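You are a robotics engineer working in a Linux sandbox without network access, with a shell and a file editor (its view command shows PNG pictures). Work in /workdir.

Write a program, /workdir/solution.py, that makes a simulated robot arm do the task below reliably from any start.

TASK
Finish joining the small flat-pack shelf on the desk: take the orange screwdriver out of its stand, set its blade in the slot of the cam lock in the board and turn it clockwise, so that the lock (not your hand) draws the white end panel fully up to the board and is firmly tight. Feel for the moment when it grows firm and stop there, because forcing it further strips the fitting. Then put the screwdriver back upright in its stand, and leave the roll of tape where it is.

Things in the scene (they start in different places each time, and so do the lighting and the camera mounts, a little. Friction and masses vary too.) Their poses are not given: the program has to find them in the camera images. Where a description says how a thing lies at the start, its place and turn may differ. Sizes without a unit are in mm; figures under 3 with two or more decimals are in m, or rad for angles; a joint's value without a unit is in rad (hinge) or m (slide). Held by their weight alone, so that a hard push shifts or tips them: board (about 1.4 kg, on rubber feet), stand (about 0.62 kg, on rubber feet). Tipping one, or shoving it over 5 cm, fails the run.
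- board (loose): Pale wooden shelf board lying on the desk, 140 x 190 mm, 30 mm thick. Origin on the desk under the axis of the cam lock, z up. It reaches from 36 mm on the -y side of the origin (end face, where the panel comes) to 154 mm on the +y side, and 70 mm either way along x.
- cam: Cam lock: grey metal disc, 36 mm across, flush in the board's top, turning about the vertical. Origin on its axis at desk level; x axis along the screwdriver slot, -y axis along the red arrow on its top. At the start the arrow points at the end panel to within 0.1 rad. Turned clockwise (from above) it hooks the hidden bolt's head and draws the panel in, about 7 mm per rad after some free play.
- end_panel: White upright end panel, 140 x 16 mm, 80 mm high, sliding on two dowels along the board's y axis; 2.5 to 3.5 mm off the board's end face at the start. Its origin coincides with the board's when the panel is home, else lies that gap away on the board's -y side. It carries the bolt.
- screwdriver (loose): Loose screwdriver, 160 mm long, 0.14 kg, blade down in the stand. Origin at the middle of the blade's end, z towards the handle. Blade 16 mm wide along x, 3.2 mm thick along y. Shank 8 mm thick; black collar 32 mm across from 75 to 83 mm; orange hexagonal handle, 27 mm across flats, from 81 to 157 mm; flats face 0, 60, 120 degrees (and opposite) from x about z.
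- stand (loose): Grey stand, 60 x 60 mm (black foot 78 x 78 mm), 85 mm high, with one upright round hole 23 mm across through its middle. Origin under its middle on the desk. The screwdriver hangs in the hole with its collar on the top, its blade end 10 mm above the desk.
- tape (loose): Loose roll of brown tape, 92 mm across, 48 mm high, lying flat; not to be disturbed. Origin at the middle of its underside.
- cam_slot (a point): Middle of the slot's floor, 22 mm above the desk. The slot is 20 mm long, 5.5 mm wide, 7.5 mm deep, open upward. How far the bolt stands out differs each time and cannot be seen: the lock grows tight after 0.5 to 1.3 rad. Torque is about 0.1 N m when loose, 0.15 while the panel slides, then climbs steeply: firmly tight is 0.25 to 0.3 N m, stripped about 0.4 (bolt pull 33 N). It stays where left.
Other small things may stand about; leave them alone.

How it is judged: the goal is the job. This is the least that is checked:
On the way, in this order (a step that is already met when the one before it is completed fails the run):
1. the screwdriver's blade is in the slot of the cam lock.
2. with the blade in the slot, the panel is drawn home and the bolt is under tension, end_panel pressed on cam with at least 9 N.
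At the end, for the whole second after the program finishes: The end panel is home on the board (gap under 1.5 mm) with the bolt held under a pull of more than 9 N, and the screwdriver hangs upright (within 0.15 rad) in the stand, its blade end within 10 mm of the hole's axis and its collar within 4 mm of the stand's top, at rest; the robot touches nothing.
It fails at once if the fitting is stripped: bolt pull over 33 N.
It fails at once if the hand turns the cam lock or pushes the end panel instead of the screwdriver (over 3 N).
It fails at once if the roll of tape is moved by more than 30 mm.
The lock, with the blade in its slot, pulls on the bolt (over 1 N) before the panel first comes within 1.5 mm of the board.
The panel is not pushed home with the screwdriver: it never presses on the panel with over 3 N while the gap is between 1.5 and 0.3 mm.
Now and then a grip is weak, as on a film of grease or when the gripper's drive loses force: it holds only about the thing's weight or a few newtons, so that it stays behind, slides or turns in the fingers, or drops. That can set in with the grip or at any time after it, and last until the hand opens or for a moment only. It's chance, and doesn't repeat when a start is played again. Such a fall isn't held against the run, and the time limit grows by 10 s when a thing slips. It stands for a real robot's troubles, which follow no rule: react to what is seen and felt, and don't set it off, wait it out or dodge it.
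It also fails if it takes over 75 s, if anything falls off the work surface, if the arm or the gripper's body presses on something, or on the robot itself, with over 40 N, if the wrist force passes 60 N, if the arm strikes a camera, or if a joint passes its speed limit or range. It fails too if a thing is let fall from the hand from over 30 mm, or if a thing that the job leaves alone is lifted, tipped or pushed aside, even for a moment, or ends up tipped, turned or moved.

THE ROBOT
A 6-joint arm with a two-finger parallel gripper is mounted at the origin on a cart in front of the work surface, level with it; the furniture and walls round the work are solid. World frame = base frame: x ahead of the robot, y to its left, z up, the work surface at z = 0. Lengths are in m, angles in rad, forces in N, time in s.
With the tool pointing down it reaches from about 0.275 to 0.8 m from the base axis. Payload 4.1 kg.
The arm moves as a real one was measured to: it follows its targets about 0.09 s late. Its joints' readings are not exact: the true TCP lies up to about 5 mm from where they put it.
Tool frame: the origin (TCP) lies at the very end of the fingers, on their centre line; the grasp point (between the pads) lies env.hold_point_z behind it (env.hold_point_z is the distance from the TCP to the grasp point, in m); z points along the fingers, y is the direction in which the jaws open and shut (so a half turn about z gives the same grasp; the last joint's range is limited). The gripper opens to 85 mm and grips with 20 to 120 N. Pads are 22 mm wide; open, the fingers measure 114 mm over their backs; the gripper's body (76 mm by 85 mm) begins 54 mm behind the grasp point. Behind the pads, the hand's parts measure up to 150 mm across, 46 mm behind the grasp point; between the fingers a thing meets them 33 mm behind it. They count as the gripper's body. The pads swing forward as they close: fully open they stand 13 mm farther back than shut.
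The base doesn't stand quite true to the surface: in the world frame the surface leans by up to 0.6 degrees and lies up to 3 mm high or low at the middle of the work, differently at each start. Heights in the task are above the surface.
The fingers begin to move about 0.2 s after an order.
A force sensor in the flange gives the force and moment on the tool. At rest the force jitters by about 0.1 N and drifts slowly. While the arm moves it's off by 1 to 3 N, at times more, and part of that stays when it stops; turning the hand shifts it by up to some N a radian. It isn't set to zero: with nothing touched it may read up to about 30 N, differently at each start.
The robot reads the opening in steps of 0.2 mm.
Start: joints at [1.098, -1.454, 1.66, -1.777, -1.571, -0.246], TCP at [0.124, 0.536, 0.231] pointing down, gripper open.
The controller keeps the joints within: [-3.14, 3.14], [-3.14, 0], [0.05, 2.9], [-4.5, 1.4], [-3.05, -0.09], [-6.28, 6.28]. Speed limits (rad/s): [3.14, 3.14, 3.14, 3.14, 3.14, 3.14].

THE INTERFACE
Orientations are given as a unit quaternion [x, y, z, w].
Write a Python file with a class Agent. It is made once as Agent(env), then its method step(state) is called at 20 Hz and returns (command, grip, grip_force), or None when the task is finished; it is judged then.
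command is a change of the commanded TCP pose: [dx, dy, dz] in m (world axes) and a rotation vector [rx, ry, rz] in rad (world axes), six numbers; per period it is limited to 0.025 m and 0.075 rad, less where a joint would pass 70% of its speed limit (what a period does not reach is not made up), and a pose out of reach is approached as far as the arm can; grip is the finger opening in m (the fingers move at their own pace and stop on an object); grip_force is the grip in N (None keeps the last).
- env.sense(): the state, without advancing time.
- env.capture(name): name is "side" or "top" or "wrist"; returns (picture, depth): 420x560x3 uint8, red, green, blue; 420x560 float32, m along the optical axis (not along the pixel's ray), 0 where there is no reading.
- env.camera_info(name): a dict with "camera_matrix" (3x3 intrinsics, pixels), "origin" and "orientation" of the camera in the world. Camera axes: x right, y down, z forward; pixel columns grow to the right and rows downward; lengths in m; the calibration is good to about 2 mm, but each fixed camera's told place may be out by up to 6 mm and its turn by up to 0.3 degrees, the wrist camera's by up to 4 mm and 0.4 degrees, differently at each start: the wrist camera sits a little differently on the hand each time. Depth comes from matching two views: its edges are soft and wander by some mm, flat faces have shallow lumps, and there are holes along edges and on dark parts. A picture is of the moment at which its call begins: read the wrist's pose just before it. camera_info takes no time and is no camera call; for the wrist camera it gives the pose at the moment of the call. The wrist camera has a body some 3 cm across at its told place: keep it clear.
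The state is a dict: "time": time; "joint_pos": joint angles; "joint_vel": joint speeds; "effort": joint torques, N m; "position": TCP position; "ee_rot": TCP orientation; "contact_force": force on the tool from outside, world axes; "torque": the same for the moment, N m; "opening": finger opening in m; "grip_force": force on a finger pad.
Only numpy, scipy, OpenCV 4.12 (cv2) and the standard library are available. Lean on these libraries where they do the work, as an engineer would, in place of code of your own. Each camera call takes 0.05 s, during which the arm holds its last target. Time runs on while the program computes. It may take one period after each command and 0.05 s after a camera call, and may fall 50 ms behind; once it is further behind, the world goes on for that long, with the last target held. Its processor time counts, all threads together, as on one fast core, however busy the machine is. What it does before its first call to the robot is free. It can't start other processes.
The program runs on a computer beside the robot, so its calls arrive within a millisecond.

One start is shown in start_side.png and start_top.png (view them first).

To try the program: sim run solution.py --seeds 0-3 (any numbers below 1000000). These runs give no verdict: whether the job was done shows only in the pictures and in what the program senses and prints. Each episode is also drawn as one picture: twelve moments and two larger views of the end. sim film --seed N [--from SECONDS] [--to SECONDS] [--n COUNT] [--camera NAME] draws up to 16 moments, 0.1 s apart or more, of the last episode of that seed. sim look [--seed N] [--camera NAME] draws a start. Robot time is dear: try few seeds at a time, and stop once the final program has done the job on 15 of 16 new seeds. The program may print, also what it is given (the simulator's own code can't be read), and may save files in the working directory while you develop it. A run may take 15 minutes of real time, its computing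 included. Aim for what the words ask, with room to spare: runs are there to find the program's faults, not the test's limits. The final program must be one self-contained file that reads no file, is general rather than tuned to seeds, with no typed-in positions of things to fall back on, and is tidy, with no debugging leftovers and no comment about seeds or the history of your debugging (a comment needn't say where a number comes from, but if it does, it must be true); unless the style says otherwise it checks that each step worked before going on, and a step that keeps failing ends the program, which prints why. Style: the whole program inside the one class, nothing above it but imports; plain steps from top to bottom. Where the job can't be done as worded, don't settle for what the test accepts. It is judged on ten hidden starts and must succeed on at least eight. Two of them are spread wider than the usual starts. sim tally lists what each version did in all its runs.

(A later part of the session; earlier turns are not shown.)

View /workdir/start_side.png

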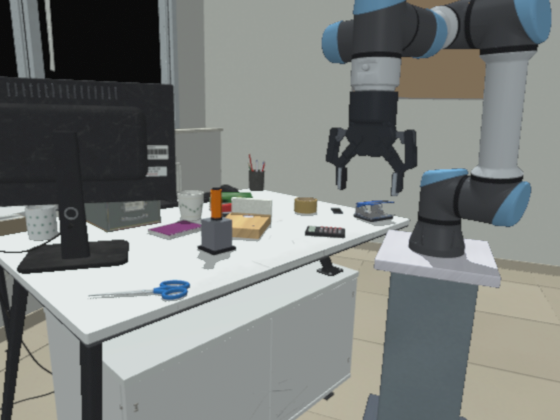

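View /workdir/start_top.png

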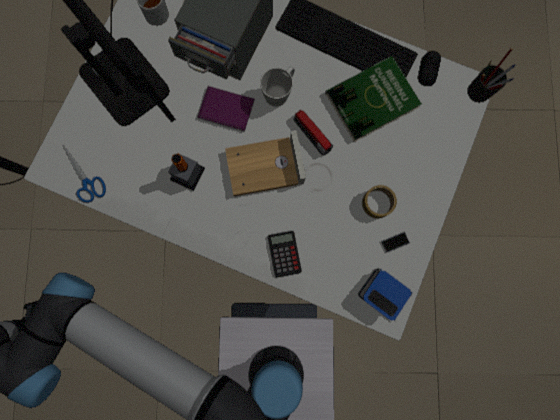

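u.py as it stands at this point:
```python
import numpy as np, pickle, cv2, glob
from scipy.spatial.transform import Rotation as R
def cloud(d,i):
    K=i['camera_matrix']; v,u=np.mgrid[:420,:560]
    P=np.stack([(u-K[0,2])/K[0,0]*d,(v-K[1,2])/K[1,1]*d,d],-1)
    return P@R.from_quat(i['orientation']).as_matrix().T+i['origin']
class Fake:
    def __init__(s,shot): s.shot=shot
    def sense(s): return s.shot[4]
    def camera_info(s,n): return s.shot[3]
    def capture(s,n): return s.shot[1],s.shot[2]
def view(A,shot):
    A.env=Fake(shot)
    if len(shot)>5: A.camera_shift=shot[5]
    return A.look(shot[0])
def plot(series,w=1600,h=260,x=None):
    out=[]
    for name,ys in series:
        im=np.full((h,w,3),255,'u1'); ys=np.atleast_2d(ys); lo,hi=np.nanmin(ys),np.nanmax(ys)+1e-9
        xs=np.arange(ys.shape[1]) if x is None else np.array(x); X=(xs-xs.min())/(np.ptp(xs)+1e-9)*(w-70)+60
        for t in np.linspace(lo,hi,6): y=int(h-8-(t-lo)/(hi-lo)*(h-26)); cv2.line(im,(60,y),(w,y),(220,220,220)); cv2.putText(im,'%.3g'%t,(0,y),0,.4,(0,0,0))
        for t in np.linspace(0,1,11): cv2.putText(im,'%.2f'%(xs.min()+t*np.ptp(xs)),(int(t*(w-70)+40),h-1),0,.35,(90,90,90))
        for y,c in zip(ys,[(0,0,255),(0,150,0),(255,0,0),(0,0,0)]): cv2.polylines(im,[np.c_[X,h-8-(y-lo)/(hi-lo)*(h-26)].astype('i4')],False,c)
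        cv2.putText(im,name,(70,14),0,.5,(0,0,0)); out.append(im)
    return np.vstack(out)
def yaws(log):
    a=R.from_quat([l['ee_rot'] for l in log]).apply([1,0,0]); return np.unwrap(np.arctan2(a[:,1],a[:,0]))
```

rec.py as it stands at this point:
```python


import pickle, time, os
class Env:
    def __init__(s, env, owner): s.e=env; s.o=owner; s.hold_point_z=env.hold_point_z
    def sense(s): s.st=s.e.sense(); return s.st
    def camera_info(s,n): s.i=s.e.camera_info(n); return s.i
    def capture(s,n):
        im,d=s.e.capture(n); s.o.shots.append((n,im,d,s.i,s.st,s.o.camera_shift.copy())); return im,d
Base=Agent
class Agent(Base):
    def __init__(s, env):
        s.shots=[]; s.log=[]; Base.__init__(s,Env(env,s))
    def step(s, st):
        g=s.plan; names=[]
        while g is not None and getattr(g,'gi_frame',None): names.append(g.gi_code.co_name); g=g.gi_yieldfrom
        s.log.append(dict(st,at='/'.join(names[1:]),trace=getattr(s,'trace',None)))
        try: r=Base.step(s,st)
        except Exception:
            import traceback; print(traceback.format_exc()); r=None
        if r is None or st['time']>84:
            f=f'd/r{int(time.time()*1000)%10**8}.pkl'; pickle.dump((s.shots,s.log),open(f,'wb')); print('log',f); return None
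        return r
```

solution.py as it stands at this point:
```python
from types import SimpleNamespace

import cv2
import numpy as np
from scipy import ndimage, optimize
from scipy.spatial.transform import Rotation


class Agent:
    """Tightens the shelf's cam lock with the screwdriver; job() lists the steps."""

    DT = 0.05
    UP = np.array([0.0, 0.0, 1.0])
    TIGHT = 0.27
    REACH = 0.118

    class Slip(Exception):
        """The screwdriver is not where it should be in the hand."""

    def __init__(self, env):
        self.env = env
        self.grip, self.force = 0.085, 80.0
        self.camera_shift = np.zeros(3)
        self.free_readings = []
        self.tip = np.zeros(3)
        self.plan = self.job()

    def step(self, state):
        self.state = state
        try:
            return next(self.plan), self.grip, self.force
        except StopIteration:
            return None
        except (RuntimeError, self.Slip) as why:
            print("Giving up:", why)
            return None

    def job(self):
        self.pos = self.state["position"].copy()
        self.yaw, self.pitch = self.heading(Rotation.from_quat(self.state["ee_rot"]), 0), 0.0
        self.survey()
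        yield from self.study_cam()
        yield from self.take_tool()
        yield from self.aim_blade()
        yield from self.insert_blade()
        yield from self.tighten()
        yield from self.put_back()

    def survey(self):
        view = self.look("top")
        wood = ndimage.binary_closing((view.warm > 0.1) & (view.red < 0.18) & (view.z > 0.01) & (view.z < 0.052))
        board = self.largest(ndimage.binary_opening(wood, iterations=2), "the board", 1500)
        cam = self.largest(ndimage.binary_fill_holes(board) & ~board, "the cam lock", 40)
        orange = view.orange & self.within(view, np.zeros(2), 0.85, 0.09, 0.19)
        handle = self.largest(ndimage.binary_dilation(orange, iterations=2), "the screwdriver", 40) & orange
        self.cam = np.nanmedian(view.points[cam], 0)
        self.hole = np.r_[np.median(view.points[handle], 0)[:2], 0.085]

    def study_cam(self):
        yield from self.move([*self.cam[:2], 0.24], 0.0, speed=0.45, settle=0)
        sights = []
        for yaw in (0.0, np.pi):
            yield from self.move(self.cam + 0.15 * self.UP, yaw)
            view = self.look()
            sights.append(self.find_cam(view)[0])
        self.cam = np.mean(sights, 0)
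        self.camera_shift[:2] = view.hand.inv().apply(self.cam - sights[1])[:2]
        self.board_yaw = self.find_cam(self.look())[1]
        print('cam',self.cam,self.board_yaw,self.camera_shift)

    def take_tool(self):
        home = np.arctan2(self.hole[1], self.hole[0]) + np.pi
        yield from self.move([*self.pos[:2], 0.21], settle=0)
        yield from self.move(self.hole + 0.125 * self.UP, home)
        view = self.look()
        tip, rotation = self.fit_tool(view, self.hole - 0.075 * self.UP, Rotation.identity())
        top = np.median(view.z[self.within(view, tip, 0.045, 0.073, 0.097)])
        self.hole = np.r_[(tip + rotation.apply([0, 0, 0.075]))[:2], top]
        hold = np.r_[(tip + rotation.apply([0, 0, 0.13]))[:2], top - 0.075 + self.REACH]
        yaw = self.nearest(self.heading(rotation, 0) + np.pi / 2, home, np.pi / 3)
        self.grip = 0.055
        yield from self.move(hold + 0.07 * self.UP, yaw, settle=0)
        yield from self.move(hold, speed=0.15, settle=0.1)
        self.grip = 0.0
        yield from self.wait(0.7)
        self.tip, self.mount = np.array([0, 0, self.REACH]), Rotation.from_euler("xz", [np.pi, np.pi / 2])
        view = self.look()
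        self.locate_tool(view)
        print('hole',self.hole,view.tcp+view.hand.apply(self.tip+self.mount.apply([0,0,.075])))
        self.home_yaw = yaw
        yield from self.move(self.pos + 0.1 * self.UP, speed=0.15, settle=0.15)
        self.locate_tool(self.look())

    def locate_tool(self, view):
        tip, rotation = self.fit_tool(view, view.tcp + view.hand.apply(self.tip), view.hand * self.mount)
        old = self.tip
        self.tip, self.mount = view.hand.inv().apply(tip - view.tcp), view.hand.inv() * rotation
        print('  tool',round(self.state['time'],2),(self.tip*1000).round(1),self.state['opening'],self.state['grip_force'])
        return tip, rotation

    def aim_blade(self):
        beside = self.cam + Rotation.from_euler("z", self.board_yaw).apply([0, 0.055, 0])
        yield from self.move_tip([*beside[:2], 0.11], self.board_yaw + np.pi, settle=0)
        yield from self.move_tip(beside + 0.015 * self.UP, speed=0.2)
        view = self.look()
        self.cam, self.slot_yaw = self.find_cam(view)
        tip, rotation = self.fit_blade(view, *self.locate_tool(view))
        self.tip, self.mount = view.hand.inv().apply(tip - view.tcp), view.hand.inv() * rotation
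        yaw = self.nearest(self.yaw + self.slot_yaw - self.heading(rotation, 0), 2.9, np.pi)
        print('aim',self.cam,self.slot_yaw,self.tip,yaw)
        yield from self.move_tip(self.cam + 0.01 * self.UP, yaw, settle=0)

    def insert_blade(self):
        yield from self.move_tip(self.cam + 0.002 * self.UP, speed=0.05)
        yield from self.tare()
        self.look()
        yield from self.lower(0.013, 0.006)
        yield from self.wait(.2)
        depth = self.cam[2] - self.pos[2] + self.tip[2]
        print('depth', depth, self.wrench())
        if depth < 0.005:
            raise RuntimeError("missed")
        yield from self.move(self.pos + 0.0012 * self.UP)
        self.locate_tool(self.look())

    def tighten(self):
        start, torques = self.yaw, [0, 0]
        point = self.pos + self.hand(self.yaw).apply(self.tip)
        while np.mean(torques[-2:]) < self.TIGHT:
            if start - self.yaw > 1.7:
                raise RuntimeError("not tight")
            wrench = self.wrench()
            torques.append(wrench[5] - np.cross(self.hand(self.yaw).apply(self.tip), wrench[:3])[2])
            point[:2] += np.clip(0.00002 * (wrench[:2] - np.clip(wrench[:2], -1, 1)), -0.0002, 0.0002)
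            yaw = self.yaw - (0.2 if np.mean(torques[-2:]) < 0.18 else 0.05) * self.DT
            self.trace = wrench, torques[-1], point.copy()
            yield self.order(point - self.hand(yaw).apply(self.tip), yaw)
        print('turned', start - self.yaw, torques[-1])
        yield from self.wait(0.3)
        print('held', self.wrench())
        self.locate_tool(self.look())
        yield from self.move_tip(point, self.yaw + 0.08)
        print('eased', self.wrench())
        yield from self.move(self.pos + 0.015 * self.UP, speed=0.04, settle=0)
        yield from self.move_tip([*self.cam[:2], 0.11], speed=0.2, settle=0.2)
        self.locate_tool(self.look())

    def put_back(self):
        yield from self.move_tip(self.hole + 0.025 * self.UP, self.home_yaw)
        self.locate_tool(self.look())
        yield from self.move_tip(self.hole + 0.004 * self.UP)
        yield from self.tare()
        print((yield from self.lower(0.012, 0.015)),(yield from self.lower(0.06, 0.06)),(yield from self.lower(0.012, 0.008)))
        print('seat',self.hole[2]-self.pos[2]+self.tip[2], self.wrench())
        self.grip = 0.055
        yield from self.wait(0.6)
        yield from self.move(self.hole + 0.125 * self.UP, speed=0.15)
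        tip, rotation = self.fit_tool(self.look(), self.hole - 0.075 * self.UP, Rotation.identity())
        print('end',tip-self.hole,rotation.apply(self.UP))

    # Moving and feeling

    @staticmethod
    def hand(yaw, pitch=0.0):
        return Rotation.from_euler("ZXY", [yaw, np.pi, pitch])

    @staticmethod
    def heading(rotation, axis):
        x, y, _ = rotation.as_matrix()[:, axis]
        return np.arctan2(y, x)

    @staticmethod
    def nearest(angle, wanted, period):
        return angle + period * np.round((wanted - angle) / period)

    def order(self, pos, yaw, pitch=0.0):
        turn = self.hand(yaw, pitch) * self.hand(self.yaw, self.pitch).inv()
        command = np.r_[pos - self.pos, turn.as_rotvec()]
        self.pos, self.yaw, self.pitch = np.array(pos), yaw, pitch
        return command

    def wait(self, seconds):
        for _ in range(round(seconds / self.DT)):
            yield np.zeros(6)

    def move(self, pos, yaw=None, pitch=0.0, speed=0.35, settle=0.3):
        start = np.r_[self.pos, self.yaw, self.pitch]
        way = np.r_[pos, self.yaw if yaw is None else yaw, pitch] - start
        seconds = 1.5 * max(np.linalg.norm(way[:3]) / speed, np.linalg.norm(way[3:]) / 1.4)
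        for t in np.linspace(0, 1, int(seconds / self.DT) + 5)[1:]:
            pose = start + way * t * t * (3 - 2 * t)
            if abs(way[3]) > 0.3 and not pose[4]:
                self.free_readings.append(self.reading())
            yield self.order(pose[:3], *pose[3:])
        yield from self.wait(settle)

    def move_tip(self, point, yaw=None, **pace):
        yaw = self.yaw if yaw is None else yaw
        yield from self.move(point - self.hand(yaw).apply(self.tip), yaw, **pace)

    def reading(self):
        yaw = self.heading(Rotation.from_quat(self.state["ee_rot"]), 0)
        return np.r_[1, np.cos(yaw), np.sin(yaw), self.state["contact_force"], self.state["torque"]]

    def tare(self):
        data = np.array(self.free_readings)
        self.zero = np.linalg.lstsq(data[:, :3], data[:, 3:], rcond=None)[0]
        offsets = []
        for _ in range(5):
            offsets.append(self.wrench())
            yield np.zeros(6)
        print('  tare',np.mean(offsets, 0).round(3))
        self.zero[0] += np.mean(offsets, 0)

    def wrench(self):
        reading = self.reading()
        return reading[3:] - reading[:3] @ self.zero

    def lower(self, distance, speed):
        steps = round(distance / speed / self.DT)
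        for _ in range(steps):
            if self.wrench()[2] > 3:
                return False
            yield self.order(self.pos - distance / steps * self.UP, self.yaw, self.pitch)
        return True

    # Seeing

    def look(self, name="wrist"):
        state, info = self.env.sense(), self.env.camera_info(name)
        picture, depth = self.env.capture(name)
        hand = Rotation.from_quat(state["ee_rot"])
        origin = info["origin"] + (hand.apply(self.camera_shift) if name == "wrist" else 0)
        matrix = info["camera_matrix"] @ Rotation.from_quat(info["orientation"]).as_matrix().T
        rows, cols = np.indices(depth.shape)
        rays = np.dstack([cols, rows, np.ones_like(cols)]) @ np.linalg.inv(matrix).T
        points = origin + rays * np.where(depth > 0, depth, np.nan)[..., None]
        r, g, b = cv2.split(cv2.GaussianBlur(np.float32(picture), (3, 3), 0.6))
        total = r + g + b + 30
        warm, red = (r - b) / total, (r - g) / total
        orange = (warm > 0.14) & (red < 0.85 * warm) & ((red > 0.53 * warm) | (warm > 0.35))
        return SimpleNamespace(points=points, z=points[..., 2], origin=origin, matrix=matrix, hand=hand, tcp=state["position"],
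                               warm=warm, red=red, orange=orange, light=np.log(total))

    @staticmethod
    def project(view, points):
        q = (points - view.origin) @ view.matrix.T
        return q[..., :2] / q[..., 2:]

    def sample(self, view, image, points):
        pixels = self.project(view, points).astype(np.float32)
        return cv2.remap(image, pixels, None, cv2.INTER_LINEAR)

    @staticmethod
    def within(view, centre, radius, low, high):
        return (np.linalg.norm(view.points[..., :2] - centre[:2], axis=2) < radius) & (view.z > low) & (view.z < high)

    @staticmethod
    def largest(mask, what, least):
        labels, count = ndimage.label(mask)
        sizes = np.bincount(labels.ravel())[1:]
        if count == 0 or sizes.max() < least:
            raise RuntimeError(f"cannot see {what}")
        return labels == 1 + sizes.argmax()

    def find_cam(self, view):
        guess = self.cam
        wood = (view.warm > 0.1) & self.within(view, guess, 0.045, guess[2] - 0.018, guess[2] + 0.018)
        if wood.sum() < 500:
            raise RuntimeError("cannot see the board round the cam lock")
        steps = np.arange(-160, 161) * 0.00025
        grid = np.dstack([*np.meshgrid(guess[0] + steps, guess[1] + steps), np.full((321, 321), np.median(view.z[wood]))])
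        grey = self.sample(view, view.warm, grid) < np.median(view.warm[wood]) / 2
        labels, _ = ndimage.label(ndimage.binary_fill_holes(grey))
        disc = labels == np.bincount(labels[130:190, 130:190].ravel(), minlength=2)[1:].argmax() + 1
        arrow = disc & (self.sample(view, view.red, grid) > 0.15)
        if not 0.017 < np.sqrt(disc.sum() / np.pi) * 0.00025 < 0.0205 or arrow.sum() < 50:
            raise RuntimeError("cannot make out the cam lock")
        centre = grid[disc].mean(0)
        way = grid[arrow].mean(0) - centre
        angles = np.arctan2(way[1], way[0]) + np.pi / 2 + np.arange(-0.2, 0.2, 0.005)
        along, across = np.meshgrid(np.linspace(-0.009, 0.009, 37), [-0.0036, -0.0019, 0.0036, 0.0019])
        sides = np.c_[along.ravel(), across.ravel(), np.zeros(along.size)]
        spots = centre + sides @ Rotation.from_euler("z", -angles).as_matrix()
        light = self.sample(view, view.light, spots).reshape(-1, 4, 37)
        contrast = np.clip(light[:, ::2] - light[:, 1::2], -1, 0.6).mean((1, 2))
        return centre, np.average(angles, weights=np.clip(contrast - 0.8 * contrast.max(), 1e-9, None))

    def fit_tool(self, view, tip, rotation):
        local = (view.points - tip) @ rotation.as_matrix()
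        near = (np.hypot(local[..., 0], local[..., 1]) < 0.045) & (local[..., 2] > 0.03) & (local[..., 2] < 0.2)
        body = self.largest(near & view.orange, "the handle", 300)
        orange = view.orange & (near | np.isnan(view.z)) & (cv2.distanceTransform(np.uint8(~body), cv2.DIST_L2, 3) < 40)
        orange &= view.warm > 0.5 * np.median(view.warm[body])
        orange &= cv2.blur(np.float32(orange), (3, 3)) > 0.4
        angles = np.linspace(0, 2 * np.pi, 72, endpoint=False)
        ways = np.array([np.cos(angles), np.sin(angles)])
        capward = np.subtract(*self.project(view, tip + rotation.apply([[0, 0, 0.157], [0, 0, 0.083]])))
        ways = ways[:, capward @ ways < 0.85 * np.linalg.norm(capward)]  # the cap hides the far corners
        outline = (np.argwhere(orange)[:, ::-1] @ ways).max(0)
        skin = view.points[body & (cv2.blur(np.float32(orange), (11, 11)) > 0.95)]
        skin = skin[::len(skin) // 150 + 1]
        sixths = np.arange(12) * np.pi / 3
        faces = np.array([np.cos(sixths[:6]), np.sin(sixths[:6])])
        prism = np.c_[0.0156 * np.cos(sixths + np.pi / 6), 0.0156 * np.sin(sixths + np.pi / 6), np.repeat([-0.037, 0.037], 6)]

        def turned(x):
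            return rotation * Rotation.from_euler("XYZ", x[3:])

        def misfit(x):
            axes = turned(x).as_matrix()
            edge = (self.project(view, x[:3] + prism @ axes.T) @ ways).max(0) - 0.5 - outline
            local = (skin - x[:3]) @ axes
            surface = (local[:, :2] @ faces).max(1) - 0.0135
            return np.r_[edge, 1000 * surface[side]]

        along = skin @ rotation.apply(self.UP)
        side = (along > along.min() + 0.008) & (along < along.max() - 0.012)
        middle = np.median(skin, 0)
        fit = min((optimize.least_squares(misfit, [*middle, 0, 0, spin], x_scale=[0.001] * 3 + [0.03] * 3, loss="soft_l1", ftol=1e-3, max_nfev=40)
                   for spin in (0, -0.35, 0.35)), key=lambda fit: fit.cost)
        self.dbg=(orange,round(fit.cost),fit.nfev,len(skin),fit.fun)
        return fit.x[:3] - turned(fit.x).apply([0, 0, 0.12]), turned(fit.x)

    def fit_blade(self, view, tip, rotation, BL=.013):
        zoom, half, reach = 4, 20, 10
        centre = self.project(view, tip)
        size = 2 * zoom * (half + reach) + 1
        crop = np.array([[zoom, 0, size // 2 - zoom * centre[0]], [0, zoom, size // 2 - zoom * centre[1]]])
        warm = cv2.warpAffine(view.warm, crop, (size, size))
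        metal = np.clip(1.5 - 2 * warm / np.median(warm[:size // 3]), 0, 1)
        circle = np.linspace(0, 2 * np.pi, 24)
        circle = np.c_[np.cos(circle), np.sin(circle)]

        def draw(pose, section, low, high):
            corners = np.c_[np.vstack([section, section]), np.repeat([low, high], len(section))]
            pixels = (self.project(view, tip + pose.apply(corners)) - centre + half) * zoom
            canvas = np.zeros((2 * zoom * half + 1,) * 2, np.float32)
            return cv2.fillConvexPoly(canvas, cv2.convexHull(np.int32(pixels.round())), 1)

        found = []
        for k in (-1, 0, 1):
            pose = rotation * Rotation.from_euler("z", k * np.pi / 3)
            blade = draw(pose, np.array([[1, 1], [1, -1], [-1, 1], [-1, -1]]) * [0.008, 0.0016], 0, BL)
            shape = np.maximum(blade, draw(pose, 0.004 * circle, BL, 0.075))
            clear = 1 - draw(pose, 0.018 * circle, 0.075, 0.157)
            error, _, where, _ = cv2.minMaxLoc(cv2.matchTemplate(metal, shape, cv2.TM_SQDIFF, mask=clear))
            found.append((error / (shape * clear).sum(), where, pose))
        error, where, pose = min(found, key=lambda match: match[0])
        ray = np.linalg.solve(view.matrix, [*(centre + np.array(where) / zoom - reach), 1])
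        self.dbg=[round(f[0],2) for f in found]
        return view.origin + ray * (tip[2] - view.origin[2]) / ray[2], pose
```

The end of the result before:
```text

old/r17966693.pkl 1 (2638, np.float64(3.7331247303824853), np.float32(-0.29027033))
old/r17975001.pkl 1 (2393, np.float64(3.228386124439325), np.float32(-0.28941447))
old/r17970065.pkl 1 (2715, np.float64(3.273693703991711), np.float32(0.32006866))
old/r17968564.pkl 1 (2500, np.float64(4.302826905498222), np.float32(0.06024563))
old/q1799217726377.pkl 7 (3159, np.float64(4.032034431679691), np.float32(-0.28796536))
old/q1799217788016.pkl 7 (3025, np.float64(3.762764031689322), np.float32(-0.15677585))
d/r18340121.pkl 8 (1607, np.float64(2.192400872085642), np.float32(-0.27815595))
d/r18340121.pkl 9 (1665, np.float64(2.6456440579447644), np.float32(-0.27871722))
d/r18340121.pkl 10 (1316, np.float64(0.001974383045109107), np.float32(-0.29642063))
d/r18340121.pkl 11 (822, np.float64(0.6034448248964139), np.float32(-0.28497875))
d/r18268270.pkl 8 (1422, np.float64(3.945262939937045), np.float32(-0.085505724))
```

```bash
cd /workdir; mv d/* old/; cat > solution.py <<'E'
from types import SimpleNamespace

import cv2
import numpy as np
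from scipy import ndimage, optimize
from scipy.spatial.transform import Rotation


class Agent:
    """Tightens the shelf's cam lock with the screwdriver ("the tool"); job() lists the steps.

    Each step is a generator of arm commands and raises RuntimeError when its check fails.
    The hand's pose is a position, a yaw (the side the wrist camera is on) and a pitch about
    the jaws' axis. "Tip" is the end of the blade.
    """

    DT = 0.05
    UP = np.array([0.0, 0.0, 1.0])
    ATTEMPTS = 5
    TIGHT = 0.27    # N m at which the turn stops; the arm's lag adds a little
    REACH = 0.118   # from the TCP to the tip in the working grip
    COLLAR = 0.075  # from the tip to the collar's underside
    CARRY = 0.125   # height of the tip on its way over the desk
    OPEN = 0.055    # finger opening round the handle

    def __init__(self, env):
        self.env = env
        self.grip = self.OPEN
        self.holding = False
        self.tight = False
        self.hole = None                 # middle of the stand's top
        self.tip, self.mount = None, None  # the tool's pose in the hand
        self.tip_bias = 0.0              # error of fit_tool along the held tool
        self.camera_shift = np.zeros(3)  # correction of the wrist camera's place on the hand
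        self.free_readings = []          # force sensor readings with nothing touched
        self.plan = self.job()

    def step(self, state):
        self.state = state
        try:
            return next(self.plan), self.grip, 80.0
        except StopIteration:
            return None
        except RuntimeError as why:
            print("Giving up:", why)
            return None

    # ---- The job ----

    def job(self):
        self.start = self.pos = self.state["position"].copy()
        self.yaw, self.pitch = self.heading(Rotation.from_quat(self.state["ee_rot"])), 0.0
        self.survey()
        yield from self.calibrate_over_cam()
        for attempt in range(self.ATTEMPTS):
            try:
                if attempt:
                    yield from self.recover()
                if not self.tight:
                    yield from self.take_tool()
                    yield from self.aim_blade()
                    yield from self.insert_blade()
                    yield from self.tighten()
                    yield from self.put_back()
                yield from self.check_panel()
                return
            except RuntimeError as why:
                print(f"Setback at {self.state['time']:.1f} s: {why}")
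        raise RuntimeError(f"the job failed {self.ATTEMPTS} times")

    def survey(self):
        """Finds the cam lock and the stand roughly, with the top camera."""
        view = self.look("top")
        wood = (view.warm > 0.1) & (view.red < 0.18) & (view.z > 0.01) & (view.z < 0.055)
        wood = ndimage.binary_opening(ndimage.binary_closing(wood), iterations=2)
        board = self.largest(wood, 1500, "the board")
        outline = cv2.convexHull(cv2.findNonZero(np.uint8(board)))
        inside = cv2.fillConvexPoly(np.zeros(board.shape, np.uint8), outline, 1) > 0
        grey = ndimage.binary_closing(inside & (view.warm < np.median(view.warm[board]) / 2))
        cam = self.largest(ndimage.binary_opening(grey, iterations=2), 30, "the cam lock")
        self.cam = np.r_[np.nanmedian(view.points[cam], 0)[:2], np.nanmedian(view.z[board])]
        self.stand = np.r_[self.spot_handle(view, 0.09)[:2], 0.085]

    def calibrate_over_cam(self):
        """Sights the cam lock before and after a half turn of the hand, which shows the wrist camera's error."""
        yield from self.move([*self.cam[:2], 0.24], 0.0, speed=0.45, settle=0)
        sights = []
        for yaw in (0.0, np.pi):
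            yield from self.move(self.cam + 0.125 * self.UP, yaw)
            view = self.look()
            sights.append(self.find_cam(view))
        self.cam = np.mean(sights, 0)
        self.camera_shift[:2] = view.hand.inv().apply(self.cam - sights[1])[:2]
        self.board_yaw = self.find_slot(view, sights[1])

    def take_tool(self):
        """Grips two flats of the handle and lifts the tool out of the stand."""
        yield from self.go_over(self.stand, self.facing_base())
        view = self.look()
        tip, rotation = self.fit_tool(view, self.stand - self.COLLAR * self.UP, Rotation.identity())
        if self.hole is None:
            top = view.z[self.within(view, tip, 0.045, 0.07, 0.1)]
            if len(top) < 300:
                raise RuntimeError("cannot see the stand")
            self.hole = self.stand = np.r_[(tip + rotation.apply(self.COLLAR * self.UP))[:2], np.median(top)]
        hold = np.r_[(tip + rotation.apply(0.13 * self.UP))[:2], self.hole[2] - self.COLLAR + self.REACH]
        yaw = self.nearest(self.heading(rotation) + np.pi / 2, self.yaw, np.pi / 3)
        yield from self.move(hold + 0.07 * self.UP, yaw, settle=0)
        yield from self.move(hold, speed=0.15, settle=0.1)
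        yield from self.close_on(np.r_[tip[:2], hold[2] - self.REACH], rotation)
        self.tip_bias += np.clip(self.tip[2] - self.REACH, -0.002, 0.002)
        self.tip, self.mount = self.tool_in_hand(self.look())
        yield from self.move(self.pos + 0.03 * self.UP, speed=0.12, settle=0.1)
        self.check_grip(self.look())
        yield from self.move_tip([*self.tip_place()[:2], self.CARRY], speed=0.2, settle=0.1)
        self.check_grip(self.look())

    def aim_blade(self):
        """Measures the blade against the wood beside the cam lock, then lines it up over the slot."""
        beside = self.cam + Rotation.from_euler("z", self.board_yaw).apply([0, 0.055, 0])
        yield from self.move_tip([*beside[:2], self.CARRY], self.board_yaw + np.pi, settle=0)
        self.check_grip(self.look())
        yield from self.move_tip(beside + 0.015 * self.UP, speed=0.2)
        view = self.look()
        self.check_grip(view)
        self.cam = self.find_cam(view)
        self.fit_blade(view)
        turn = self.find_slot(view, self.cam) - self.heading(view.hand * self.mount)
        yield from self.move_tip(self.cam + 0.01 * self.UP, self.nearest(self.yaw + turn, 2.9, np.pi), settle=0)
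        yield from self.move_tip(self.cam + 0.002 * self.UP, speed=0.05)
        view = self.look()
        self.check_grip(view)
        self.cam = self.find_cam(view)

    def insert_blade(self):
        """Feels down to the slot's floor, trying to either side if the blade lands on the rim."""
        across = (self.hand(self.yaw) * self.mount).apply([0, 1, 0])
        for offset in (0, 0.001, -0.001, 0.002, -0.002):
            yield from self.move_tip(self.cam + offset * across + 0.0015 * self.UP, speed=0.03, settle=0.1)
            yield from self.tare()
            yield from self.lower(self.cam[2] - 0.0068, 0.007)
            self.check_grip(self.look())
            if self.tip_place()[2] < self.cam[2] - 0.005:
                return
            yield from self.move(self.pos + 0.003 * self.UP, settle=0)
        raise RuntimeError("the blade does not enter the slot")

    def tighten(self):
        """Turns clockwise about the blade, more slowly as the torque nears TIGHT, then takes the load off."""
        start, centre, torques = self.yaw, self.tip_place(), [0.0, 0.0]
        opening, fault = self.state["opening"], None
        while (torque := np.mean(torques[-3:])) < self.TIGHT:
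            if start - self.yaw > 1.8:
                fault = "the lock does not grow tight"
            if self.state["opening"] > opening + 0.001 or self.state["grip_force"] < 30:
                fault = "the handle turns in the fingers"
            if fault:
                break
            force, moment = np.split(self.wrench(), 2)
            torques.append(moment[2] - np.cross(self.tip_place() - self.pos, force)[2])
            centre += self.give_way(force)
            yaw = self.yaw - np.clip(2.0 * (self.TIGHT - torque), 0.06, 0.3) * self.DT
            yield self.order(centre - self.hand(yaw).apply(self.tip), yaw)
        self.tight = fault is None
        yield from self.wait(0.2)
        print(f"Turned {start - self.yaw:.2f} rad, up to {self.wrench()[5]:.3f} N m")
        yield from self.move_tip(centre, self.yaw + 0.13, settle=0.1)
        if fault:
            raise RuntimeError(fault)
        self.check_grip(self.look())
        yield from self.move(self.pos + 0.015 * self.UP, speed=0.05, settle=0.1)
        self.check_grip(self.look())

    def put_back(self):
        """Carries the tool to the stand, upright however it lies in the hand, and feeds it into the hole."""
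        yield from self.move(self.pos + (self.CARRY - self.tip_place()[2]) * self.UP, speed=0.2, settle=0)
        yield from self.hover_over_hole(self.CARRY - self.hole[2])
        for offset in 0.004 * np.array([[0, 0, 0], [1, 0, 0], [-1, 0, 0], [0, 1, 0], [0, -1, 0]]):
            yield from self.hover_over_hole(0.005, offset)
            yield from self.tare()
            yield from self.lower(self.hole[2] - 0.008, 0.015)
            self.tip, self.mount = self.tool_in_hand(self.look())
            if self.tip_place()[2] < self.hole[2] - 0.005:
                yield from self.seat_tool()
                return
            yield from self.move(self.pos + 0.008 * self.UP, settle=0)
        raise RuntimeError("the blade does not enter the stand")

    def hover_over_hole(self, height, offset=0.0):
        self.tip, self.mount = self.tool_in_hand(self.look())
        axis = self.mount.apply(self.UP)
        pitch = np.arctan2(axis[0], -axis[2])
        yaw = self.facing_base()
        if abs(pitch) > 0.3:  # lean the hand towards the middle of the desk
            yaw += np.sign(self.hole[1]) - np.pi * (pitch > 0)
        elif abs(pitch) < 0.05:
            pitch = 0.0
        yield from self.move_tip(self.hole + offset + height * self.UP, yaw, pitch, settle=0.1)

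    def seat_tool(self):
        """Lowers the collar on to the stand, lets go and checks that the tool hangs there."""
        seat = self.hole[2] - self.COLLAR
        yield from self.lower(seat + 0.005, 0.045, limit=5)
        yield from self.lower(seat - 0.003, 0.008)
        if self.tip_place()[2] > seat + 0.01:
            self.check_grip(self.look())
            raise RuntimeError("the tool sticks in the stand")
        yield from self.let_go()
        yield from self.go_over(self.hole, self.facing_base())
        if not self.in_stand(*self.fit_tool(self.look(), self.hole - self.COLLAR * self.UP, Rotation.identity())):
            raise RuntimeError("the tool does not hang in the stand")

    def check_panel(self):
        """Measures the gap from the depth of the panel's inner face."""
        yield from self.go_over(self.cam, self.board_yaw + np.pi / 2)
        view = self.look()
        cam = self.find_cam(view)
        face = view.points[self.within(view, cam, 0.07, cam[2] + 0.012, cam[2] + 0.036)][:, :2]
        if len(face) < 100:
            raise RuntimeError("cannot see the panel")
        dx, dy, x, y = cv2.fitLine(np.float32(face), cv2.DIST_HUBER, 0.001, 1e-4, 1e-4).ravel()
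        gap = abs(([x, y] - cam[:2]) @ [-dy, dx]) - 0.036
        print(f"Gap at the panel: {1000 * gap:.1f} mm")
        if gap > 0.002:  # the soft depth edges make the gap read about 0.5 mm too wide
            self.tight = False
            raise RuntimeError("the panel is not home")

    # ---- After a setback ----

    def recover(self):
        """Gets the tool back into the stand from wherever it is, so that the job can go on afresh."""
        self.holding = False
        yield from self.wait(0.3)
        if self.grip == 0 and self.state["opening"] > 0.022:
            self.holding = True
            self.tip, self.mount = self.tool_in_hand(self.look())
            tip = self.tip_place()
            if np.linalg.norm((tip - self.hole)[:2]) < 0.012 and tip[2] < self.hole[2] - 0.005:
                yield from self.tare()
                yield from self.seat_tool()
                return
            if np.linalg.norm((tip - self.cam)[:2]) < 0.006 and tip[2] < self.cam[2] - 0.003:
                yield from self.regrip_in_slot()
        else:
            yield from self.let_go()
            tip, rotation = yield from self.search_tool()
            if self.hole is None or self.in_stand(tip, rotation):
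                return
            yield from self.pick_up(tip, rotation)
        yield from self.put_back()

    def regrip_in_slot(self):
        """Takes a fresh grip while the slot carries the tool."""
        tip, rotation = self.tip_place(), self.hand(self.yaw) * self.mount
        self.holding, self.grip = False, 0.034
        yield from self.move([*self.pos[:2], tip[2] + self.REACH], speed=0.1, settle=0.1)
        yield from self.close_on(tip, rotation)
        yield from self.move(self.pos + 0.015 * self.UP, speed=0.05, settle=0)

    def search_tool(self):
        """Returns the pose of the tool, which may have fallen."""
        yield from self.move([*self.pos[:2], 0.28], pitch=0.0, settle=0.6)
        try:
            spot = self.spot_handle(self.look())
        except RuntimeError:
            yield from self.move(self.start, np.pi)
            spot = self.spot_handle(self.look("top"))
            yield from self.move([*self.pos[:2], 0.28], settle=0)
        yield from self.move([*spot[:2], max(0.21, spot[2] + 0.11)], np.arctan2(spot[1], spot[0]) + np.pi)
        view = self.look()
        near = view.orange & (np.linalg.norm(view.points - spot, axis=2) < 0.09)
        skin = view.points[self.largest(near, 300, "the handle")]
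        middle = np.median(skin, 0)
        axis = np.linalg.svd(skin - middle, full_matrices=False)[2][0]
        if middle[2] > 0.1:
            axis = self.UP
        tip, rotation = self.fit_tool(view, middle - 0.12 * axis, Rotation.align_vectors(axis, self.UP)[0])

        # The handle looks the same from both ends: the blade is at the lower one, or where a thin ridge shows.
        local = (view.points - tip) @ rotation.as_matrix() - 0.12 * self.UP
        radius = np.hypot(local[..., 0], local[..., 1])
        ridge = (radius < 0.006).astype(int) - ((radius > 0.008) & (radius < 0.014))
        ahead, behind = (ridge[abs(local[..., 2] - z) < 0.03].sum() for z in (-0.085, 0.085))
        rise = rotation.apply(self.UP)[2]
        if rise < -0.6 or (rise < 0.6 and behind > ahead):
            tip, rotation = tip + rotation.apply(0.24 * self.UP), rotation * Rotation.from_euler("x", np.pi)
        return self.fit_tool(view, tip, rotation)

    def pick_up(self, tip, rotation):
        """Grips a fallen tool across the handle, at most 60 degrees off the working grip."""
        axis = rotation.apply(self.UP)
        lean = np.arccos(axis[2])
        yaw, pitch = np.arctan2(-axis[1], -axis[0]) % (2 * np.pi), max(0.0, lean - np.pi / 3)
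        if lean < 0.4:
            yaw = self.nearest(self.heading(rotation) + np.pi / 2, yaw, np.pi / 3)
        hold = tip + 0.122 * axis + self.hand(yaw, pitch).apply(0.009 * self.UP)
        self.grip, self.tip = 0.047, np.zeros(3)
        yield from self.move([*hold[:2], max(0.17, hold[2] + 0.07)], yaw, pitch, settle=0)
        yield from self.move(hold + 0.04 * self.UP, speed=0.25)
        yield from self.tare()
        yield from self.lower(hold[2], 0.025)
        if self.wrench()[2] > 2:  # the fingers swing forward as they close
            yield from self.move(self.pos + 0.005 * self.UP, settle=0)
        yield from self.close_on(tip, rotation)
        yield from self.move(self.pos + 0.02 * self.UP, speed=0.08, settle=0)
        yield from self.move([*self.pos[:2], 0.23], settle=0)

    # ---- Holding the tool ----

    def close_on(self, tip, rotation):
        self.grip = 0.0
        yield from self.wait(0.7)
        if not 0.022 < self.state["opening"] < 0.034:
            raise RuntimeError("the fingers did not close on the handle")
        self.holding = True
        hand = self.hand(self.yaw, self.pitch)
        self.tip, self.mount = hand.inv().apply(tip - self.pos), hand.inv() * rotation
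        self.tip, self.mount = self.tool_in_hand(self.look())

    def let_go(self):
        self.holding, self.grip = False, self.OPEN
        yield from self.wait(0.5)

    def check_grip(self, view):
        tip, _ = self.tool_in_hand(view)
        if np.linalg.norm(tip - self.tip) > 0.004:
            raise RuntimeError("the tool has slid in the fingers")

    def tip_place(self):
        return self.pos + self.hand(self.yaw, self.pitch).apply(self.tip)

    def in_stand(self, tip, rotation):
        offset = tip + self.COLLAR * self.UP - self.hole
        return np.linalg.norm(offset[:2]) < 0.01 and abs(offset[2] + 0.002) < 0.005 and rotation.apply(self.UP)[2] > np.cos(0.12)

    # ---- Moving ----

    @staticmethod
    def hand(yaw, pitch=0.0):
        return Rotation.from_euler("ZXY", [yaw, np.pi, pitch])

    @staticmethod
    def heading(rotation):
        x, y, _ = rotation.apply([1, 0, 0])
        return np.arctan2(y, x)

    @staticmethod
    def nearest(angle, wanted, period):
        return angle + period * np.round((wanted - angle) / period)

    def facing_base(self):
        """The yaw at the stand that keeps the wrist camera on the robot's side, away from the desk's tall things."""
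        return np.arctan2(self.stand[1], self.stand[0]) + np.pi

    def order(self, pos, yaw, pitch=0.0):
        """Returns the command that takes the target to this pose."""
        if self.holding and self.state["opening"] < 0.022:
            raise RuntimeError("the tool has left the fingers")
        turn = self.hand(yaw, pitch) * self.hand(self.yaw, self.pitch).inv()
        command = np.r_[pos - self.pos, turn.as_rotvec()]
        self.pos, self.yaw, self.pitch = np.array(pos), yaw, pitch
        return command

    def wait(self, seconds):
        for _ in range(round(seconds / self.DT)):
            yield self.order(self.pos, self.yaw, self.pitch)

    def move(self, pos, yaw=None, pitch=None, speed=0.35, settle=0.3):
        """Moves smoothly through free space; wide turns also sample the force sensor's zero."""
        start = np.r_[self.pos, self.yaw, self.pitch]
        way = np.r_[pos, self.yaw if yaw is None else yaw, self.pitch if pitch is None else pitch] - start
        seconds = 1.5 * max(np.linalg.norm(way[:3]) / speed, np.linalg.norm(way[3:]) / 1.4)
        for t in np.linspace(0, 1, int(seconds / self.DT) + 4)[1:]:
            pose = start + way * t * t * (3 - 2 * t)
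            if abs(way[3]) > 0.3 and pose[4] == 0:
                self.free_readings.append(self.reading())
            yield self.order(pose[:3], *pose[3:])
        yield from self.wait(settle)

    def move_tip(self, point, yaw=None, pitch=0.0, **pace):
        yaw = self.yaw if yaw is None else yaw
        yield from self.move(point - self.hand(yaw, pitch).apply(self.tip), yaw, pitch, **pace)

    def go_over(self, point, yaw):
        """Takes the empty hand to a viewing place, passing above the standing tool."""
        if self.pos[2] < 0.2:
            yield from self.move([*self.pos[:2], 0.21], speed=0.25, settle=0)
        yield from self.move([*point[:2], 0.21], yaw, 0.0)

    # ---- Feeling ----

    def reading(self):
        yaw = self.heading(Rotation.from_quat(self.state["ee_rot"]))
        return np.r_[1, np.cos(yaw), np.sin(yaw), self.state["contact_force"], self.state["torque"]]

    def tare(self):
        """Fits the sensor's zero, which swings with the hand's yaw, and levels it at the present pose."""
        data = np.array(self.free_readings)
        self.zero = np.linalg.lstsq(data[:, :3], data[:, 3:], rcond=None)[0]
        offsets = []
        for _ in range(5):
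            yield from self.wait(self.DT)
            offsets.append(self.wrench())
        self.zero[0] += np.mean(offsets, 0)

    def wrench(self):
        reading = self.reading()
        return reading[3:] - reading[:3] @ self.zero

    @staticmethod
    def give_way(force):
        """A small sideways step that yields to a push of over 1 N."""
        return np.clip(3e-5 * (force - np.clip(force, -1, 1)), -2e-4, 2e-4) * [1, 1, 0]

    def lower(self, height, speed, limit=3.0):
        """Lowers the tip to this height, or until something keeps pushing back."""
        pressed = 0
        while (rest := self.tip_place()[2] - height) > 1e-5 and pressed < 4:
            force = self.wrench()[:3]
            pressed = pressed + 1 if force[2] > limit else 0
            drop = 0 if pressed else min(rest, speed * self.DT)
            yield self.order(self.pos + self.give_way(force) - drop * self.UP, self.yaw, self.pitch)

    # ---- Seeing ----

    def look(self, name="wrist"):
        """Takes a picture: world points, and colour measures that shadows leave alone."""
        state, info = self.env.sense(), self.env.camera_info(name)
        picture, depth = self.env.capture(name)
        hand = Rotation.from_quat(state["ee_rot"])
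        origin = info["origin"] + (hand.apply(self.camera_shift) if name == "wrist" else 0)
        matrix = info["camera_matrix"] @ Rotation.from_quat(info["orientation"]).as_matrix().T
        rows, cols = np.indices(depth.shape)
        rays = np.dstack([cols, rows, np.ones_like(cols)]) @ np.linalg.inv(matrix).T
        points = origin + rays * np.where(depth > 0, depth, np.nan)[..., None]
        r, g, b = cv2.split(cv2.GaussianBlur(np.float32(picture), (3, 3), 0.6))
        total = r + g + b + 30
        warm, red = (r - b) / total, (r - g) / total
        orange = (warm > 0.14) & (red < 0.85 * warm) & (red > np.minimum(0.53 * warm, 0.19))
        return SimpleNamespace(points=points, z=points[..., 2], origin=origin, matrix=matrix, hand=hand,
                               tcp=state["position"], warm=warm, red=red, orange=orange, light=np.log(total))

    @staticmethod
    def project(view, points):
        pixels = (points - view.origin) @ view.matrix.T
        return pixels[..., :2] / pixels[..., 2:]

    def sample(self, view, image, points):
        return cv2.remap(image, np.float32(self.project(view, points)), None, cv2.INTER_LINEAR)

    @staticmethod
    def within(view, centre, radius, low, high):
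        return (np.linalg.norm(view.points[..., :2] - centre[:2], axis=2) < radius) & (view.z > low) & (view.z < high)

    @staticmethod
    def largest(mask, least, what):
        labels, count = ndimage.label(mask)
        sizes = np.bincount(labels.ravel())[1:]
        if count == 0 or sizes.max() < least:
            raise RuntimeError(f"cannot see {what}")
        return labels == 1 + sizes.argmax()

    @staticmethod
    def level_grid(centre, count, spacing):
        steps = np.arange(-count, count + 1) * spacing
        x, y = np.meshgrid(steps, steps)
        return centre + np.dstack([x, y, np.zeros_like(x)])

    def spot_handle(self, view, low=0.0):
        """Returns a rough point on the handle: the largest orange patch in reach."""
        orange = view.orange & (view.warm > 0.2) & self.within(view, np.zeros(2), 0.85, low, 0.19)
        orange &= cv2.blur(np.float32(view.orange), (3, 3)) > 0.6
        least = 3e-4 * (np.linalg.norm(view.matrix[0]) / view.origin[2]) ** 2 * 0.4
        patch = self.largest(ndimage.binary_closing(orange), least, "the screwdriver") & orange
        return np.median(view.points[patch], 0)

    def find_cam(self, view):
        """Returns the middle of the cam lock's top, from the part of its rim that is in sight."""
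        wood = (view.warm > 0.1) & self.within(view, self.cam, 0.045, self.cam[2] - 0.018, self.cam[2] + 0.018)
        if wood.sum() < 500:
            raise RuntimeError("cannot see the board")
        grid = self.level_grid([*self.cam[:2], np.median(view.z[wood])], 215, 0.0002)
        woody = np.clip(2 * self.sample(view, view.warm, grid) / float(np.median(view.warm[wood])) - 0.5, 0, 1)
        beyond = np.linalg.norm(self.level_grid(0, 105, 0.0002), axis=2) - 0.0188  # the disc with its dark seam
        outer, inner = (abs(beyond - side) < 0.00075 for side in (0.00075, -0.00075))
        rim = np.float32(outer / outer.sum() - inner / inner.sum())
        _, score, _, (col, row) = cv2.minMaxLoc(cv2.matchTemplate(woody, rim, cv2.TM_CCORR))
        if score < 0.35:
            raise RuntimeError("cannot see the cam lock")
        return grid[row + 105, col + 105]

    def find_slot(self, view, cam):
        """Returns the slot's yaw: roughly from the red arrow, then from the slot's long edges."""
        grid = self.level_grid(cam, 70, 0.00025)
        arrow = (self.sample(view, view.red, grid) > 0.12) & (np.linalg.norm(grid - cam, axis=2) < 0.0175)
        x, y, _ = grid[self.largest(arrow, 50, "the arrow")].mean(0) - cam
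        yaws = np.arctan2(x, -y) + np.arange(-0.2, 0.2, 0.005)
        along, across = np.meshgrid(np.linspace(-0.009, 0.009, 37), [-0.0036, -0.0019, 0.0036, 0.0019])
        sides = np.c_[along.ravel(), across.ravel(), np.zeros(along.size)]
        spots = cam + sides @ Rotation.from_euler("z", -yaws[:, None]).as_matrix()
        light = self.sample(view, view.light, spots).reshape(-1, 4, 37)
        contrast = np.clip(light[:, ::2] - light[:, 1::2], -1, 0.6).mean((1, 2))
        return np.average(yaws, weights=np.clip(contrast - 0.8 * contrast.max(), 1e-9, None))

    def fit_tool(self, view, tip, rotation):
        """Refines a guess of the tool's pose by fitting a hexagonal prism to the handle's outline and depth."""
        local = (view.points - tip) @ rotation.as_matrix()
        near = (np.hypot(local[..., 0], local[..., 1]) < 0.045) & (abs(local[..., 2] - 0.12) < 0.085)
        body = self.largest(near & view.orange, 300, "the handle")
        orange = view.orange & (near | np.isnan(view.z)) & (view.warm > 0.5 * np.median(view.warm[body]))
        orange &= cv2.distanceTransform(np.uint8(~body), cv2.DIST_L2, 3) < 40
        orange &= cv2.blur(np.float32(orange), (3, 3)) > 0.4
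        skin = view.points[body & (cv2.blur(np.float32(orange), (9, 9)) > 0.9)]
        if len(skin) < 50:
            raise RuntimeError("cannot make out the handle")
        skin = skin[::len(skin) // 150 + 1]
        middle, along = np.median(skin, 0), skin @ rotation.apply(self.UP)
        skin = skin[(along > along.min() + 0.008) & (along < along.max() - 0.012)]

        angles = np.linspace(0, 2 * np.pi, 72, endpoint=False)
        ways = np.array([np.cos(angles), np.sin(angles)])
        capward = np.subtract(*self.project(view, tip + rotation.apply([[0, 0, 0.157], [0, 0, 0.083]])))
        ways = ways[:, capward @ ways < 0.85 * np.linalg.norm(capward)]  # the black cap hides the far corners
        outline = (np.argwhere(orange)[:, ::-1] @ ways).max(0) + 0.5
        sixths = np.arange(12) * np.pi / 3
        flats = np.array([np.cos(sixths[:6]), np.sin(sixths[:6])])
        corners = np.c_[0.0156 * np.cos(sixths + np.pi / 6), 0.0156 * np.sin(sixths + np.pi / 6),
                        np.repeat([-0.037, 0.037], 6)]

        def turned(x):
            return rotation * Rotation.from_euler("XYZ", x[3:])

        def misfit(x):
            axes = turned(x).as_matrix()
            edge = (self.project(view, x[:3] + corners @ axes.T) @ ways).max(0) - outline
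            surface = (((skin - x[:3]) @ axes)[:, :2] @ flats).max(1) - 0.0135
            return np.r_[edge, 1000 * surface]

        fits = [optimize.least_squares(misfit, [*middle, 0, 0, spin], x_scale=[0.001] * 3 + [0.03] * 3,
                                       loss="soft_l1", ftol=1e-3, max_nfev=40) for spin in (0, -0.35, 0.35)]
        x = min(fits, key=lambda fit: fit.cost).x
        x[5] = self.nearest(x[5], 0, np.pi / 3)
        return x[:3] - turned(x).apply(0.12 * self.UP), turned(x)

    def tool_in_hand(self, view):
        """Measures the held tool's tip and rotation in the hand's frame."""
        tip, rotation = self.fit_tool(view, view.tcp + view.hand.apply(self.tip), view.hand * self.mount)
        tip += rotation.apply(self.tip_bias * self.UP)
        return view.hand.inv().apply(tip - view.tcp), view.hand.inv() * rotation

    def fit_blade(self, view):
        """Matches the blade's silhouette on the wood: which of three ways it faces, and just where it ends."""
        tip = view.tcp + view.hand.apply(self.tip)
        zoom, half, reach = 4, 20, 10
        centre, size = self.project(view, tip), 2 * zoom * (half + reach) + 1
        warm = cv2.warpAffine(view.warm, np.c_[zoom * np.eye(2), size // 2 - zoom * centre], (size, size))
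        metal = np.clip(1.5 - 2 * warm / np.median(warm[:size // 3]), 0, 1)
        angles = np.linspace(0, 2 * np.pi, 24)
        circle = np.c_[np.cos(angles), np.sin(angles)]
        blade = np.array([[1, 1], [1, -1], [-1, 1], [-1, -1]]) * [0.008, 0.0016]

        def draw(mount, section, low, high):
            corners = np.c_[np.vstack([section, section]), np.repeat([low, high], len(section))]
            pixels = (self.project(view, tip + (view.hand * mount).apply(corners)) - centre + half) * zoom
            canvas = np.zeros((2 * zoom * half + 1,) * 2, np.float32)
            return cv2.fillConvexPoly(canvas, cv2.convexHull(np.int32(pixels.round())), 1)

        matches = []
        for turn in (-np.pi / 3, 0, np.pi / 3):
            mount = self.mount * Rotation.from_euler("z", turn)
            shape = np.maximum(draw(mount, blade, 0, 0.013), draw(mount, 0.004 * circle, 0.013, self.COLLAR))
            clear = 1 - draw(mount, 0.018 * circle, self.COLLAR, 0.157)
            error, _, where, _ = cv2.minMaxLoc(cv2.matchTemplate(metal, shape, cv2.TM_SQDIFF, mask=clear))
            matches.append((error / max(1, (shape * clear).sum()), where, mount))
        error, where, mount = min(matches, key=lambda match: match[0])
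        if error > 0.45:
            raise RuntimeError("cannot make out the blade")
        ray = np.linalg.solve(view.matrix, [*(centre + np.array(where) / zoom - reach), 1])
        tip = view.origin + ray * (tip[2] - view.origin[2]) / ray[2]
        self.tip, self.mount = view.hand.inv().apply(tip - view.tcp), mount
E
cat > rec.py <<'E'


import pickle, time, os
class Env:
    def __init__(s, env, owner): s.e=env; s.o=owner
    def sense(s): s.st=s.e.sense(); return s.st
    def camera_info(s,n): s.i=s.e.camera_info(n); return s.i
    def capture(s,n):
        im,d=s.e.capture(n); s.o.shots.append((n,im,d,s.i,s.st,s.o.camera_shift.copy())); return im,d
Base=Agent
class Agent(Base):
    def __init__(s, env):
        s.shots=[]; s.log=[]; s.marks=[]; s.notes=[]; Base.__init__(s,Env(env,s))
    def tool_in_hand(s,v):
        r=Base.tool_in_hand(s,v); s.notes.append('%.1f:%.1f,%.1f,%.1f'%(s.state['time'],*(r[0]*1000))); return r
    def inject(s,st,at,r): return r
    def step(s, st):
        g=s.plan; names=[]
        while g is not None and getattr(g,'gi_frame',None): names.append(g.gi_code.co_name); g=g.gi_yieldfrom
        at='/'.join(names[1:]); s.state=st
        w=s.wrench() if hasattr(s,'zero') else None
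        s.log.append(dict(st,at=at,w=w,cmd=getattr(s,'pos',st['position']).copy()))
        top='/'.join(n for n in names[1:] if n not in('move','move_tip','wait','tare','lower','go_over','close_on','let_go','hover_over_hole'))
        if not s.marks or s.marks[-1][1]!=top: s.marks.append((round(st['time'],1),top))
        try: r=Base.step(s,st)
        except Exception:
            import traceback; print(traceback.format_exc()); r=None
        if r is None or st['time']>84:
            print(' '.join(f'{t}:{n}' for t,n in s.marks)); print(' '.join(s.notes))
            f=f'd/r{int(time.time()*1000)%10**8}.pkl'; pickle.dump((s.shots,s.log),open(f,'wb')); print('log',f); return None
        return s.inject(st,at,r)
E
cat > pl.py <<'E'
from u import *
import sys
S=[]
for f in sys.argv[1:]:
    sh,log=pickle.load(open(f,'rb')); L=[l for l in log if l['at'] in('tighten','tighten/wait')]
    I=[l for l in log if l['at'].startswith('insert_blade/lower')]
    if len(L)<3: continue
    y=yaws(L); W=np.array([l['w'] for l in L]); WI=np.array([l['w'] for l in I])
    S.append(np.hstack([plot([(f,[W[:,5]])],x=y[0]-y,w=900,h=220),plot([('F',W[:,:3].T)],x=y[0]-y,w=450,h=220),plot([('insert',WI[:,:3].T)],w=400,h=220)]))
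cv2.imwrite('m.png',np.vstack(S))
E
cat > a.py <<'E'
from u import *
import solution
A=solution.Agent(None)
for f in sorted(glob.glob('old/[qr]*')):
    sh,log=pickle.load(open(f,'rb')); A.env=Fake(sh[0]); A.survey(); v=A.look('top')
    orange = v.orange & (v.warm > 0.2) & A.within(v, np.zeros(2), 0.85, 0, 0.19)&(cv2.blur(np.float32(v.orange), (3, 3)) > 0.6)
    from scipy import ndimage
    print(A.cam.round(3),A.stand.round(3),np.sort(np.bincount(ndimage.label(ndimage.binary_closing(orange))[0].ravel())[1:])[::-1][:4],3e-4 * (np.linalg.norm(v.matrix[0]) / v.origin[2]) ** 2 * 0.4)
E
python3 a.py
```

```text
[0.523 0.044 0.038] [0.534 0.309 0.085] [101] 18.756799150248685
[0.509 0.013 0.029] [ 0.535 -0.377  0.085] [95  1] 18.8140273199091
[0.523 0.044 0.038] [0.534 0.309 0.085] [101] 18.756799150248685
[0.503 0.049 0.027] [0.456 0.414 0.085] [121] 18.99107535144123
[ 0.538 -0.024  0.027] [0.492 0.276 0.085] [95] 19.50161281442671
[0.591 0.021 0.022] [0.55  0.265 0.085] [71] 19.523785850927943
[0.509 0.013 0.029] [ 0.535 -0.377  0.085] [95  1] 18.8140273199091
Traceback (most recent call last):
  File "/workdir/a.py", line 5, in <module>
    sh,log=pickle.load(open(f,'rb')); A.env=Fake(sh[0]); A.survey(); v=A.look('top')
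                                                         ~~~~~~~~^^
  File "/workdir/solution.py", line 82, in survey
    self.stand = np.r_[self.spot_handle(view, 0.09)[:2], 0.085]
                       ~~~~~~~~~~~~~~~~^^^^^^^^^^^^
  File "/workdir/solution.py", line 474, in spot_handle
    patch = self.largest(ndimage.binary_closing(orange), least, "the screwdriver") & orange
            ~~~~~~~~~~~~^^^^^^^^^^^^^^^^^^^^^^^^^^^^^^^^^^^^^^^^^^^^^^^^^^^^^^^^^^
  File "/workdir/solution.py", line 460, in largest
    raise RuntimeError(f"cannot see {what}")
RuntimeError: cannot see the screwdriver
```

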